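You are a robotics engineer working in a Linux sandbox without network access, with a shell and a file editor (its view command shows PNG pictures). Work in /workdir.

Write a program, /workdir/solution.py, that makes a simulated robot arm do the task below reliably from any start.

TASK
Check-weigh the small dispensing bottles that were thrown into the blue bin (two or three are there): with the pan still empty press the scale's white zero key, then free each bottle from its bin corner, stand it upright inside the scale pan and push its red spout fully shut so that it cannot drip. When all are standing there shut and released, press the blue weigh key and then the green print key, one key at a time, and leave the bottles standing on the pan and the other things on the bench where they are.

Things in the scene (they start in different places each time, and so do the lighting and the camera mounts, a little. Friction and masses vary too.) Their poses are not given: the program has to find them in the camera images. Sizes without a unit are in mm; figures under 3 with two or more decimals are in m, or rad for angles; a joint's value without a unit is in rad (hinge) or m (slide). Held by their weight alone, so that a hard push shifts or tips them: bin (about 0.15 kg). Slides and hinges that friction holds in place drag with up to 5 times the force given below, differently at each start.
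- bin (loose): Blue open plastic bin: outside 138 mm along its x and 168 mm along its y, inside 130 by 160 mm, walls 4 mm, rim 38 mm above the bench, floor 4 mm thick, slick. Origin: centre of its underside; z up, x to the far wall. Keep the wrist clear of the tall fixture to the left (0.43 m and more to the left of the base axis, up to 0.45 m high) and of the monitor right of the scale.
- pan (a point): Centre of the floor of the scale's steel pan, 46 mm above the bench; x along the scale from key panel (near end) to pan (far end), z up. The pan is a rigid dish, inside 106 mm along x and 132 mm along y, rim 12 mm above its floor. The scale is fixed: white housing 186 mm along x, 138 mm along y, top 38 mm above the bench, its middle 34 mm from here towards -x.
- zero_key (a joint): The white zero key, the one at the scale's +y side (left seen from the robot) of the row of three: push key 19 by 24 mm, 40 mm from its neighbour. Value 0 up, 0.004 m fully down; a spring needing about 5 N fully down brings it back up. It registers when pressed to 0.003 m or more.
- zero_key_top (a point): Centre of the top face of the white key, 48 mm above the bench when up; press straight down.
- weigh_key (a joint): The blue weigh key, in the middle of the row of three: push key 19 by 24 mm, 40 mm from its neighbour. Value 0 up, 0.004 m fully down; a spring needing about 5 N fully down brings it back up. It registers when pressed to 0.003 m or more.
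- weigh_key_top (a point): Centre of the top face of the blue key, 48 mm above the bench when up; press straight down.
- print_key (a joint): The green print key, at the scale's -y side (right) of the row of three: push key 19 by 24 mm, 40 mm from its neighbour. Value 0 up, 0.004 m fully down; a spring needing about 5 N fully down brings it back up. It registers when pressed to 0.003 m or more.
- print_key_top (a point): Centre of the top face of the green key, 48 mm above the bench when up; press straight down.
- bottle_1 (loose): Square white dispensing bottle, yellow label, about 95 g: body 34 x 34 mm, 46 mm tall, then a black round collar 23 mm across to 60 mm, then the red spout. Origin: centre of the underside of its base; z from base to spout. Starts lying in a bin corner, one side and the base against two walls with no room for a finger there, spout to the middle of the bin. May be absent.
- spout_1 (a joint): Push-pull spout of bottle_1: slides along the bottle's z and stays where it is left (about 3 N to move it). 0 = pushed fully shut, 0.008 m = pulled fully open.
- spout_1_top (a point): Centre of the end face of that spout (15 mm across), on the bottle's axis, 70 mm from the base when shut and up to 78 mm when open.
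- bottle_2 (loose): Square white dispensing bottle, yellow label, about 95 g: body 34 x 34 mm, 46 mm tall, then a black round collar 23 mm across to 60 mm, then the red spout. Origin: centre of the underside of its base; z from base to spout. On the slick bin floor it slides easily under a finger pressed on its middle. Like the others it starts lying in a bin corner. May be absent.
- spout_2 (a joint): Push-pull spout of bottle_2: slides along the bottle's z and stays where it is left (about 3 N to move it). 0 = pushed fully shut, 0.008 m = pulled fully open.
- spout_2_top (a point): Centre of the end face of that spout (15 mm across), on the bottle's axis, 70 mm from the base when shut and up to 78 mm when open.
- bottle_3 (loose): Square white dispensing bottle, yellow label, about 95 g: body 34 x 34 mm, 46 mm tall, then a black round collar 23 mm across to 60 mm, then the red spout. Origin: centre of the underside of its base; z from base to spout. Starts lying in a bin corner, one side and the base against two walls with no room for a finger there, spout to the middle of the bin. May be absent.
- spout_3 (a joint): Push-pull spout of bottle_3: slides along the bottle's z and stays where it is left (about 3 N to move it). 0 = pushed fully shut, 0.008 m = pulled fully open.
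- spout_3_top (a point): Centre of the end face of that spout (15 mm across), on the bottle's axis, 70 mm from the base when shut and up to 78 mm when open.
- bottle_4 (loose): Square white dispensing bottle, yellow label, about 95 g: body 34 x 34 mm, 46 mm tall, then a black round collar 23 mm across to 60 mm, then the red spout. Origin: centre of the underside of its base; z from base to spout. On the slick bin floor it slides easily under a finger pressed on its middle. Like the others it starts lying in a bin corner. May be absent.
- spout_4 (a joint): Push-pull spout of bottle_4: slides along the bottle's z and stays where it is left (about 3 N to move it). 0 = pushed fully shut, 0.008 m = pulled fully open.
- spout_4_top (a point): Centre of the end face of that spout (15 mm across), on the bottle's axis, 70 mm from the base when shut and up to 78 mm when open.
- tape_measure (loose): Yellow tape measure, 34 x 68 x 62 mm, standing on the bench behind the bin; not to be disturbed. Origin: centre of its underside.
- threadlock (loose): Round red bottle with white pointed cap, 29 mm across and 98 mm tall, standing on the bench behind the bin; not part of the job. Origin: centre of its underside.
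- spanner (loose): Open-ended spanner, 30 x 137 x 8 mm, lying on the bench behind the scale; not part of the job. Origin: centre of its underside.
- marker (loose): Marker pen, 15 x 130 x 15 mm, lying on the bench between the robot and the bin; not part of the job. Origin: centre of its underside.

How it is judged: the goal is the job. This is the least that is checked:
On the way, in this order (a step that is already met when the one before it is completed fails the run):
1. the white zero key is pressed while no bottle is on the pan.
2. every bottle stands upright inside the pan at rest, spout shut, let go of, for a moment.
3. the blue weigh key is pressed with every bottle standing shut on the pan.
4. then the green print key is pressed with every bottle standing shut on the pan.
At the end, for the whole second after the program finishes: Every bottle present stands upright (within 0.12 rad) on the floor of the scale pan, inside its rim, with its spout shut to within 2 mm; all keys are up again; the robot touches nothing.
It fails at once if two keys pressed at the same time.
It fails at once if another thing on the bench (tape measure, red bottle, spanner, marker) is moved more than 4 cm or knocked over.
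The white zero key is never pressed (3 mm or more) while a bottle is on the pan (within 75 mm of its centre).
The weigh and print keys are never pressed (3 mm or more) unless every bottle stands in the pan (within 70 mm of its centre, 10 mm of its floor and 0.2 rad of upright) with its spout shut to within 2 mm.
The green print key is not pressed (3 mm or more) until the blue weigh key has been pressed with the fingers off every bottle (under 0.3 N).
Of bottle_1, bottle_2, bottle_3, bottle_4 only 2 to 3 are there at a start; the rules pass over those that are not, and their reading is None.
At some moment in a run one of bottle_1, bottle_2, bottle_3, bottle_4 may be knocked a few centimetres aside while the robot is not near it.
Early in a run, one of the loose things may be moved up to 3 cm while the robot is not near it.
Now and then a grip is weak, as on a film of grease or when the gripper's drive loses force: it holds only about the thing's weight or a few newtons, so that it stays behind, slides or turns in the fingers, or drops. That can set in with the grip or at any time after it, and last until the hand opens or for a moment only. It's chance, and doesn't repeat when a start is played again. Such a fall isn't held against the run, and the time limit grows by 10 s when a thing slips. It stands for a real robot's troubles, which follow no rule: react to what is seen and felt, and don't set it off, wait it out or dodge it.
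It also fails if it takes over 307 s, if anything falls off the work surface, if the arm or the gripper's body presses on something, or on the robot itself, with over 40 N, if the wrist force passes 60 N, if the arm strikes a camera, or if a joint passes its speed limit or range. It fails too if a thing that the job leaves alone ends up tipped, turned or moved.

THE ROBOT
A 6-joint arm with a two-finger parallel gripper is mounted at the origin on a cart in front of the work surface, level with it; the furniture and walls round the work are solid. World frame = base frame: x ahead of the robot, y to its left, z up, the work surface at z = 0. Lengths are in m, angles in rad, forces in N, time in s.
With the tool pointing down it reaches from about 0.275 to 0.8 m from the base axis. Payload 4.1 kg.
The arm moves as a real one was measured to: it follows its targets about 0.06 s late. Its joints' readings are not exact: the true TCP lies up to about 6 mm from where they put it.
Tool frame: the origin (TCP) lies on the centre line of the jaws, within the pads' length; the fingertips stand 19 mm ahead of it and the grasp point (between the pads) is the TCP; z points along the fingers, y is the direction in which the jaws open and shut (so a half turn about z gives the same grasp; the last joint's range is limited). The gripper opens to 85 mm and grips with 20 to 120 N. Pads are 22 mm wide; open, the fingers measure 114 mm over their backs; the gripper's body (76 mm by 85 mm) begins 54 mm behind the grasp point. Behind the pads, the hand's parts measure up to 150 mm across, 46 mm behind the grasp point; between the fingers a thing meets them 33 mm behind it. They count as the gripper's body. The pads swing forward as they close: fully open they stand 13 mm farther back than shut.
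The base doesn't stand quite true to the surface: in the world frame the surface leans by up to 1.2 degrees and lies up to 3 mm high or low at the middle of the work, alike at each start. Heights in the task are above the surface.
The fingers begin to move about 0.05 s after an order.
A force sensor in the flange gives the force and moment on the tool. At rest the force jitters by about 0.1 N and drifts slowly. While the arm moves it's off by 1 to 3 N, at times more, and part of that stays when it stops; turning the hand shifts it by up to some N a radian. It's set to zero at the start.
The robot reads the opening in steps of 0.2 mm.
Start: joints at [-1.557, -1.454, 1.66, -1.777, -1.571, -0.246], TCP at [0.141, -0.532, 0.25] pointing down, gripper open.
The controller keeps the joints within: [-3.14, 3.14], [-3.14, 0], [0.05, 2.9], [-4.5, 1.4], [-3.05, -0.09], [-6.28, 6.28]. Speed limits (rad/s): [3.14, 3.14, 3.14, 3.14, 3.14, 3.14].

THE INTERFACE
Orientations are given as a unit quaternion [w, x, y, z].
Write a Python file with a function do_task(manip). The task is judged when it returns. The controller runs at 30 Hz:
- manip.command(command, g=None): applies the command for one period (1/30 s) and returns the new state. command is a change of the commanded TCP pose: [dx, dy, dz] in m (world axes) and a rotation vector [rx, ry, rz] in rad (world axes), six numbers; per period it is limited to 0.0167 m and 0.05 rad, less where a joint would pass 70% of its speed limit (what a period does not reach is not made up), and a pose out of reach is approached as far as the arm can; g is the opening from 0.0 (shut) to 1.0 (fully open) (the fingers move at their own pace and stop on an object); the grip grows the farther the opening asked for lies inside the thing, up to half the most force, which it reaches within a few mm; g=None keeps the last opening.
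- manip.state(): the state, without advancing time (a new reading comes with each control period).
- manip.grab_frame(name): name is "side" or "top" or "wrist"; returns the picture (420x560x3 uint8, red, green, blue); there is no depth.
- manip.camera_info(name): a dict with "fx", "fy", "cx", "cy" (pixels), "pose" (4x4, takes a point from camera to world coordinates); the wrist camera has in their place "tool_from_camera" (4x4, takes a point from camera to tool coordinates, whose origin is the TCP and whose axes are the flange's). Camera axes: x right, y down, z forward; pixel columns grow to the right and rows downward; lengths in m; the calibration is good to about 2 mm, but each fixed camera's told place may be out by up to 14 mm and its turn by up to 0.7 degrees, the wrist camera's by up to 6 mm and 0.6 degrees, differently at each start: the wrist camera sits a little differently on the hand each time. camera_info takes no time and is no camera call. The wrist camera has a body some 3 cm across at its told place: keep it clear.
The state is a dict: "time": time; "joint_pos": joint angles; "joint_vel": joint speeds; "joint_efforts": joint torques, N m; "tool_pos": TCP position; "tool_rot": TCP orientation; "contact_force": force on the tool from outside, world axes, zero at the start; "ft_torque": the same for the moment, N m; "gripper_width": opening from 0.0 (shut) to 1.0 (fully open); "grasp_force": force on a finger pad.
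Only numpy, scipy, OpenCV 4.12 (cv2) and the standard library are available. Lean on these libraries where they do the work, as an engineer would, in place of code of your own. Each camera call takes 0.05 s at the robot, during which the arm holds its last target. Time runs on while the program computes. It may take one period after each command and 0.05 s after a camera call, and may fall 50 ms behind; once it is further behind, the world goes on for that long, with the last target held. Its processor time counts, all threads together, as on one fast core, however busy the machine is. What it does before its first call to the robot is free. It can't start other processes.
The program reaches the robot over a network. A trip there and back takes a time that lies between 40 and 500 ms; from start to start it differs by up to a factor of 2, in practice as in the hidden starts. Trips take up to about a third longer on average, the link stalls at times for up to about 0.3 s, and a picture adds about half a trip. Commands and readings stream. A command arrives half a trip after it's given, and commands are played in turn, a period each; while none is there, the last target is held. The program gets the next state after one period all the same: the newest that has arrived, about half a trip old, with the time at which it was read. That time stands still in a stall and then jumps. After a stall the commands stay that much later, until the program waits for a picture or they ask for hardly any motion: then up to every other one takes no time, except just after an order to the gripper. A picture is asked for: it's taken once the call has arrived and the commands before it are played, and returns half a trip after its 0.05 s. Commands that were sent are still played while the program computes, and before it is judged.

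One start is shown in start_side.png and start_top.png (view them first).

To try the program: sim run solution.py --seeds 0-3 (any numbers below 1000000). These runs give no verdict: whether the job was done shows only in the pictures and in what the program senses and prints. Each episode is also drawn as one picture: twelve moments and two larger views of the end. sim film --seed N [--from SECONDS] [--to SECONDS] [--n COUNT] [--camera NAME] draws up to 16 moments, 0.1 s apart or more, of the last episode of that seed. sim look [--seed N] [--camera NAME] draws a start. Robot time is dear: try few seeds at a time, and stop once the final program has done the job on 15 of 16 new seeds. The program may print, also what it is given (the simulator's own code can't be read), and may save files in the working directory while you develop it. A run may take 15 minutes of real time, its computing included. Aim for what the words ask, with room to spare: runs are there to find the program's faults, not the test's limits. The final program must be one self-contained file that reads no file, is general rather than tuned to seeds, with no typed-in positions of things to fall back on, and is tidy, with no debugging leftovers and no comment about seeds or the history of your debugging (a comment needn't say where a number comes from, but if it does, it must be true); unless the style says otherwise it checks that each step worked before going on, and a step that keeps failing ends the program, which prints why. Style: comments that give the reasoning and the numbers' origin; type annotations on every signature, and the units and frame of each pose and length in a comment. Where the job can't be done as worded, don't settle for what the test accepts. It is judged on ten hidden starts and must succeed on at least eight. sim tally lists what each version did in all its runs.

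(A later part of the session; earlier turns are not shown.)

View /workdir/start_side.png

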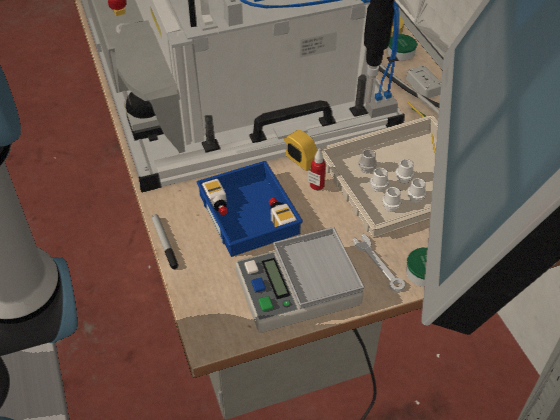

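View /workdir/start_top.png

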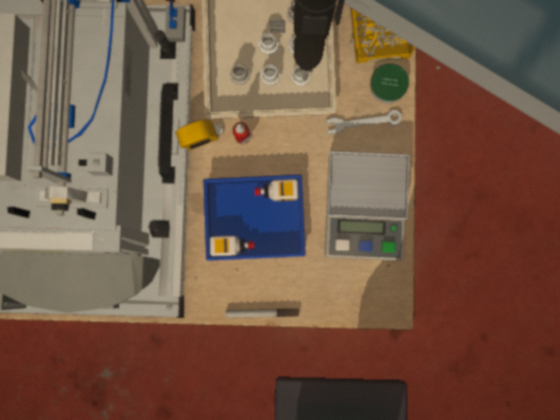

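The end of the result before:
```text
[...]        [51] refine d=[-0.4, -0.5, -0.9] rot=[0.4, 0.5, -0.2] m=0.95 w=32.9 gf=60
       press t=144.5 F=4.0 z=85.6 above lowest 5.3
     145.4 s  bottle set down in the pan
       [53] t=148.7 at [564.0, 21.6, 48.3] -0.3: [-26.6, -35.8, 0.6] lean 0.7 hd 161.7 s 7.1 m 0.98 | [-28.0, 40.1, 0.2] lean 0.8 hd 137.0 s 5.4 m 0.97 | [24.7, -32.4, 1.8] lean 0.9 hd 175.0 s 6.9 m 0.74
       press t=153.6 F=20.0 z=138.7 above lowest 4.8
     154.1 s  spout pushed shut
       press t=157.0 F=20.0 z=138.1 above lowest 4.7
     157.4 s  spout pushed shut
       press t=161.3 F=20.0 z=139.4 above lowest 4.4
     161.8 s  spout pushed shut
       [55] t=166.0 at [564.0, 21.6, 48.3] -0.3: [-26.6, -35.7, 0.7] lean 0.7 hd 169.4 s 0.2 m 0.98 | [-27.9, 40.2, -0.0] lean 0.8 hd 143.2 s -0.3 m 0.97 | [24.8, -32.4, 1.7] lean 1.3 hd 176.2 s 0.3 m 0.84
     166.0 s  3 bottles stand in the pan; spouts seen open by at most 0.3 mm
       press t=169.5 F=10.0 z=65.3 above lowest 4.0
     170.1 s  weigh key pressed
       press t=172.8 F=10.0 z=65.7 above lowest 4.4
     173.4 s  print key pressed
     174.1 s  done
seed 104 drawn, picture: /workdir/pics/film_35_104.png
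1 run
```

```bash
cd /workdir && sim tally | tail -6; python - <<'E'
import pickle,numpy as np
np.set_printoptions(precision=1,suppress=True,linewidth=150)
def show(tag,a,b,st=2):
    L=pickle.load(open(f'/workdir/d/{tag}.pkl','rb'))['log']; L=L[(L[:,0]>a)&(L[:,0]<b)][::st]
    print(tag); print(np.c_[L[:,0],L[:,1:7]*1e3,L[:,7:11],L[:,11]*1e3,L[:,12]])
show('r39833',99.4,102.4,3); show('r39833',23.5,26.4,4); show('r39833',55.4,57.3); show('r38874',42.2,44.2)
E
sim film --seed 103 --from 99 --to 103 --n 8 --camera wrist;  sim film --seed 103 --from 54.5 --to 58 --n 8 --camera wrist; sim film --seed 104 --from 33 --to 48 --n 12 --camera top
```

```text
version 11, solution.py: 4 runs, on seeds 100-103; peak wrist force 24 N, highest fall 0 mm, largest shift of a thing to be left alone 11 mm
version 12, dev2.py: 1 runs, on seeds 103; peak wrist force 22 N, highest fall 0 mm, largest shift of a thing to be left alone 0 mm
version 13, solution.py: 5 runs, on seeds 103-107; peak wrist force 24 N, highest fall 0 mm, largest shift of a thing to be left alone 9 mm
version 14, dev.py: 2 runs, on seeds 103,107; peak wrist force 23 N, highest fall 0 mm, largest shift of a thing to be left alone 10 mm
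version 15, inj.py: 1 runs, on seeds 104; peak wrist force 22 N, highest fall 0 mm, largest shift of a thing to be left alone 3 mm
The program as it stands hasn't run.
r39833
[[ 99.4 458.6 179.3  59.5 458.6 179.4  60.2  -3.5   1.2  -0.2  -0.3   0.    0. ]
 [ 99.5 458.6 179.3  58.7 458.6 179.3  59.6  -3.5   1.6   0.2   0.1   0.    0. ]
 [ 99.6 458.6 179.3  58.  458.6 179.3  58.8  -3.5   1.3   0.2   0.1   0.    0. ]
 [ 99.7 458.6 179.3  57.3 458.7 179.4  58.2  -5.    1.7   7.5   7.4  -0.    3.7]
 [ 99.8 458.6 179.3  57.8 459.  179.4  58.2  -5.    1.5   8.8   8.7  -0.    4.5]
 [ 99.9 458.6 179.3  57.8 458.9 179.4  58.3  -3.5   1.8   5.3   5.2   0.    2.7]
 [100.  458.6 179.3  57.8 459.  179.4  58.2  -3.9   1.7   6.    5.9   0.    3.2]
 [100.1 458.6 179.3  57.8 459.  179.4  58.2  -4.1   1.7   6.8   6.7  -0.    3.4]
 [100.2 459.5 179.2  57.8 459.  179.4  58.2  -5.1   1.7   7.6   7.5  -0.    3.9]
 [100.3 461.3 179.   57.8 459.7 179.3  58.2  -5.8   1.7   7.8   7.7  -0.    4.1]
 [100.4 463.8 178.6  57.7 461.3 179.1  58.2  -5.4   1.6   7.7   7.6  -0.    4.2]
 [100.5 466.8 178.2  57.7 462.  179.   58.2  -5.3   1.6   7.8   7.7  -0.    4.3]
 [100.6 470.3 177.7  57.8 465.2 178.5  58.3  -6.5   1.7   9.4   9.3  -0.    5. ]
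 [100.7 474.  177.2  57.8 467.8 178.2  58.3  -5.7   2.2   8.9   8.8  -0.    4.8]
 [100.8 477.8 176.7  57.8 471.4 177.7  58.4  -5.4   1.1  10.1  10.   -0.    5.1]
 [100.9 481.5 176.2  57.8 475.2 177.2  58.4  -6.5   1.9  10.5  10.4  -0.    5.4]
 [101.  485.  175.7  57.8 479.3 176.6  58.5  -6.6   1.5  10.8  10.7  -0.    5.7]
 [101.1 488.1 175.3  57.8 482.7 176.2  58.5  -5.6   1.4  11.4  11.3  -0.    5.9]
 [101.2 490.6 174.9  57.9 486.1 175.7  58.6  -5.8   1.7  11.9  11.8  -0.    6. ]
 [101.3 492.3 174.7  57.9 489.3 175.2  58.6  -6.    1.8  11.5  11.4  -0.    6. ]
 [101.4 493.2 174.5  58.  491.3 175.   58.7  -6.    1.9  11.   10.9  -0.    5.9]
 [101.5 493.2 174.5  58.  493.1 174.7  58.7  -5.8   2.2  11.2  11.2  -0.    5.8]
 [101.6 493.2 174.5  58.  493.7 174.6  58.7  -5.5   2.1  11.3  11.2  -0.    5.6]
 [101.7 493.2 174.5  59.5 493.7 174.6  58.7  -5.4   1.9  10.1  10.   -0.    5.2]
 [101.8 493.2 174.5  65.5 493.3 174.6  59.4  -3.7   1.3  -1.1  -1.2   0.    0. ]
 [101.9 493.2 174.5  72.8 493.1 174.5  63.9  -3.7   1.7  -0.1  -0.2   0.    0. ]
 [102.  493.2 174.5  77.6 493.2 174.5  71.8  -4.1   1.7  -0.9  -1.    0.    0. ]
 [102.1 493.  174.6  78.2 493.4 174.5  77.4  -3.4   1.6   0.1   0.    0.    0. ]
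 [102.2 491.9 174.9  79.4 493.1 174.6  78.4  -3.6   1.8  -0.9  -1.    7.1   0. ]
 [102.3 490.  175.4  81.3 492.1 174.8  79.2  -3.5   1.1  -0.5  -0.6  20.8   0. ]]
r39833
[[ 23.5 472.2 282.   58.8 472.3 282.   59.7  -0.4  -0.8  -0.1  -0.1   0.    0. ]
 [ 23.6 472.2 282.   57.8 472.2 282.   58.6  -0.4  -0.6   0.1   0.1   0.    0. ]
 [ 23.8 472.2 282.   56.8 472.3 282.   57.7  -1.4  -0.7   5.9   6.    0.    3. ]
 [ 23.9 472.2 282.   57.3 472.6 282.1  57.8  -0.2  -0.4   2.1   2.2   0.    1. ]
 [ 24.1 472.2 282.   57.2 472.6 282.1  57.7  -0.5  -0.5   5.2   5.3   0.    2.7]
 [ 24.2 472.3 281.9  57.2 472.6 282.1  57.7  -1.   -0.5   5.9   5.9   0.    3. ]
 [ 24.3 473.7 281.8  57.2 472.8 282.1  57.7  -2.3  -0.4   7.2   7.2   0.    3.7]
 [ 24.4 476.5 281.4  57.2 474.4 281.9  57.7  -2.2  -0.7   7.1   7.1   0.    3.6]
 [ 24.6 480.5 280.8  57.2 477.4 281.5  57.8  -2.5  -0.8   7.5   7.5   0.    4. ]
 [ 24.7 485.2 280.2  57.2 481.8 280.9  57.8  -2.1   0.1   9.    9.    0.    4.4]
 [ 24.8 490.2 279.5  57.2 486.3 280.3  57.9  -2.5   0.2   9.7   9.7   0.    4.7]
 [ 25.  495.2 278.8  57.2 491.7 279.6  57.9  -2.7  -0.1  10.1  10.2   0.    5.1]
 [ 25.1 499.8 278.2  57.2 496.9 278.9  58.   -2.3  -0.4  10.6  10.7   0.    5.3]
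 [ 25.3 503.5 277.7  57.3 501.3 278.3  58.1  -2.9  -0.7  11.   11.    0.    5.4]
 [ 25.4 506.  277.3  57.3 504.7 277.8  58.1  -2.8  -0.2  10.9  10.9   0.    5.5]
 [ 25.5 506.9 277.2  57.3 506.8 277.5  58.1  -2.6  -0.1  10.8  10.8   0.    5.4]
 [ 25.7 506.9 277.2  57.4 507.4 277.4  58.2  -2.6   0.1  10.3  10.4   0.    5.2]
 [ 25.8 506.9 277.2  58.9 507.4 277.5  58.2  -2.1   0.2   9.4   9.4   0.    4.9]
 [ 25.9 506.9 277.2  67.4 506.8 277.2  60.2  -0.4  -0.2  -0.5  -0.4   0.    0. ]
 [ 26.1 506.9 277.2  75.9 506.8 277.2  66.8  -0.7  -0.1  -0.5  -0.4   0.    0. ]
 [ 26.2 506.9 277.2  79.2 507.  277.2  75.6  -0.2  -0.4   0.7   0.7   0.    0. ]
 [ 26.3 506.9 277.2  91.4 506.8 277.2  79.1   0.1  -0.6  -1.3  -1.2   7.1   0. ]]
r39833
[[ 55.4 560.7 -17.6 103.9 560.7 -17.6 105.1  -1.9   2.3  -0.8   0.1  32.6  65.3]
 [ 55.5 560.7 -17.6 103.1 560.7 -17.6 104.3  -1.6   2.1  -0.9  -0.1  32.6  65.3]
 [ 55.6 560.7 -17.6 102.2 560.7 -17.6 103.3  -1.8   2.5  -0.8   0.1  32.6  65.3]
 [ 55.6 560.7 -17.6 101.4 560.7 -17.6 102.6  -1.5   2.3  -0.9  -0.   32.6  65.3]
 [ 55.7 560.7 -17.6 100.6 560.7 -17.7 101.6  -1.8   2.4  -0.7   0.2  32.6  65.3]
 [ 55.8 560.7 -17.6  99.6 560.7 -17.6 100.9  -1.6   2.6  -0.9  -0.   32.6  65.3]
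 [ 55.8 560.7 -17.6  98.9 560.7 -17.6  99.9  -1.8   2.4  -0.5   0.4  32.6  65.3]
 [ 55.9 560.7 -17.6  97.9 560.7 -17.6  99.1  -1.7   2.4  -0.4   0.5  32.6  65.3]
 [ 56.  560.7 -17.6  97.2 560.7 -17.6  98.3  -1.7   2.4  -0.4   0.4  32.6  65.3]
 [ 56.  560.7 -17.6  96.3 560.7 -17.6  97.4  -1.8   2.5  -0.7   0.1  32.6  65.3]
 [ 56.1 560.7 -17.6  95.5 560.7 -17.6  96.7  -2.    2.3  -0.5   0.3  32.6  65.3]
 [ 56.2 560.7 -17.6  94.6 560.7 -17.7  95.7  -1.5   2.5  -1.2  -0.4  32.6  65.3]
 [ 56.2 560.7 -17.6  93.6 560.7 -17.7  95.   -1.4   2.2  -0.8   0.1  32.6  65.3]
 [ 56.3 560.7 -17.6  93.  560.7 -17.7  94.1  -1.4   2.2  -0.9  -0.   32.6  65.3]
 [ 56.4 560.7 -17.6  92.  560.7 -17.6  93.2  -1.3   2.6  -0.7   0.2  32.6  65.3]
 [ 56.4 560.7 -17.6  91.2 560.7 -17.6  92.5  -2.1   2.5   2.8   3.7  32.6  65.7]
 [ 56.5 560.7 -17.6  92.2 560.8 -17.6  92.2  -3.3   2.9   8.7   9.6  32.6  66.3]
 [ 56.6 560.7 -17.6  92.2 561.  -17.6  92.2  -0.8   3.1   6.6   7.4  32.6  66.1]
 [ 56.6 560.7 -17.6  92.2 560.8 -17.7  92.4  -1.7   2.5  -0.    0.8  34.1   1.5]
 [ 56.7 560.7 -17.6  92.2 560.8 -17.6  92.3  -1.6   2.4   0.6   1.4  43.5   0. ]
 [ 56.8 560.7 -17.6  94.  560.7 -17.6  92.2  -1.5   2.6   0.3   1.2  44.    0. ]
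 [ 56.8 560.7 -17.6  99.  560.7 -17.7  92.7  -1.6   2.   -0.3   0.5  44.    0. ]
 [ 56.9 560.7 -17.6 106.4 560.6 -17.6  95.7  -1.9   2.3  -0.    0.8  44.    0. ]
 [ 57.  560.7 -17.6 115.1 560.7 -17.7 101.6  -1.5   2.2  -0.    0.8  44.    0. ]
 [ 57.  560.7 -17.6 124.6 560.7 -17.7 109.6  -1.2   1.1   0.2   1.1  44.    0. ]
 [ 57.1 560.7 -17.6 133.8 560.7 -17.7 120.   -1.1   1.9   0.3   1.2  44.    0. ]
 [ 57.2 560.7 -17.6 141.9 560.7 -17.7 128.3  -2.    2.1  -0.1   0.8  44.    0. ]
 [ 57.2 560.7 -17.6 148.2 560.8 -17.7 138.3  -1.3   2.1  -0.1   0.8  44.    0. ]]
r38874
[[ 42.2 589.8 -23.7 101.6 589.8 -23.7 102.8  -0.5   3.2   1.    0.2  32.8  65.6]
 [ 42.3 589.8 -23.7 100.9 589.8 -23.7 102.   -0.3   3.1   1.    0.1  32.8  65.6]
 [ 42.4 589.8 -23.7 100.1 589.8 -23.7 101.2  -0.3   3.1   0.7  -0.1  32.8  65.6]
 [ 42.4 589.8 -23.7  99.3 589.8 -23.7 100.4  -0.2   3.1   0.9   0.1  32.8  65.6]
 [ 42.5 589.8 -23.7  98.5 589.8 -23.7  99.6  -0.4   3.    0.8   0.   32.8  65.6]
 [ 42.5 589.8 -23.7  97.8 589.8 -23.7  99.   -0.3   3.2   1.    0.2  32.8  65.6]
 [ 42.6 589.8 -23.7  97.  589.8 -23.7  98.1  -0.4   3.    1.1   0.2  32.8  65.6]
 [ 42.7 589.8 -23.7  96.1 589.8 -23.7  97.5  -0.9   3.3   1.5   0.7  32.8  65.6]
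 [ 42.8 589.8 -23.7  95.4 589.8 -23.7  96.5  -0.3   2.8   0.9   0.   32.8  65.6]
 [ 42.8 589.8 -23.7  94.5 589.8 -23.8  95.9  -0.2   3.1   1.    0.2  32.8  65.6]
 [ 42.9 589.8 -23.7  93.9 589.8 -23.7  95.1  -0.4   2.9   1.1   0.2  32.8  65.6]
 [ 43.  589.8 -23.7  93.  589.8 -23.7  94.3  -0.4   3.    1.1   0.3  32.8  65.6]
 [ 43.  589.8 -23.7  92.3 589.8 -23.7  93.5  -0.4   2.8   1.2   0.4  32.8  65.6]
 [ 43.1 589.8 -23.7  91.6 589.8 -23.8  92.7  -0.5   2.9   1.2   0.3  32.8  65.6]
 [ 43.1 589.8 -23.7  90.8 589.8 -23.7  92.   -0.2   3.3   1.2   0.3  32.8  65.6]
 [ 43.2 589.8 -23.7  90.  589.8 -23.7  91.2  -0.3   2.9   1.1   0.3  32.8  65.6]
 [ 43.3 589.8 -23.7  89.3 589.8 -23.7  90.5  -0.3   3.    1.2   0.4  32.8  65.6]
 [ 43.4 589.8 -23.7  88.5 589.8 -23.7  89.7  -0.9   3.1   3.7   2.9  32.8  65.8]
 [ 43.4 589.8 -23.7  89.4 589.9 -23.7  89.5  -2.1   3.5   8.9   8.1  32.8  66.3]
 [ 43.5 589.8 -23.7  89.4 590.  -23.7  89.4  -1.5   3.5   9.9   9.   32.8  66.5]
 [ 43.5 589.8 -23.7  89.4 589.9 -23.8  89.6  -0.3   3.1   1.7   0.9  34.1   0.4]
 [ 43.6 589.8 -23.7  89.4 589.8 -23.7  89.5  -0.5   3.1   2.1   1.3  43.    0. ]
 [ 43.7 589.8 -23.7  91.1 589.8 -23.7  89.4  -0.2   3.    1.9   1.1  44.    0. ]
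 [ 43.8 589.8 -23.7  95.7 589.8 -23.7  89.9  -0.    3.3   1.1   0.3  44.    0. ]
 [ 43.8 589.8 -23.7 102.4 589.7 -23.7  92.1   0.1   3.    0.3  -0.6  44.    0. ]
 [ 43.9 589.8 -23.7 110.5 589.8 -23.8  97.2  -0.3   3.4   0.4  -0.4  44.    0. ]
 [ 43.9 589.8 -23.7 119.4 589.8 -23.7 103.4  -0.3   2.9   1.1   0.2  44.    0. ]
 [ 44.  589.8 -23.7 128.3 589.8 -23.7 112.9  -0.5   2.8   1.4   0.6  44.    0. ]
 [ 44.1 589.8 -23.7 136.5 589.8 -23.8 121.9  -0.8   2.7   1.4   0.6  44.    0. ]
 [ 44.1 589.8 -23.7 143.2 589.8 -23.7 129.6  -0.5   2.7   1.8   1.   44.    0. ]]
picture: /workdir/pics/part_6_103.png
picture: /workdir/pics/part_7_103.png
picture: /workdir/pics/part_8_104.png
```

View /workdir/pics/part_7_103.png

View /workdir/pics/part_6_103.png

View /workdir/pics/part_8_104.png

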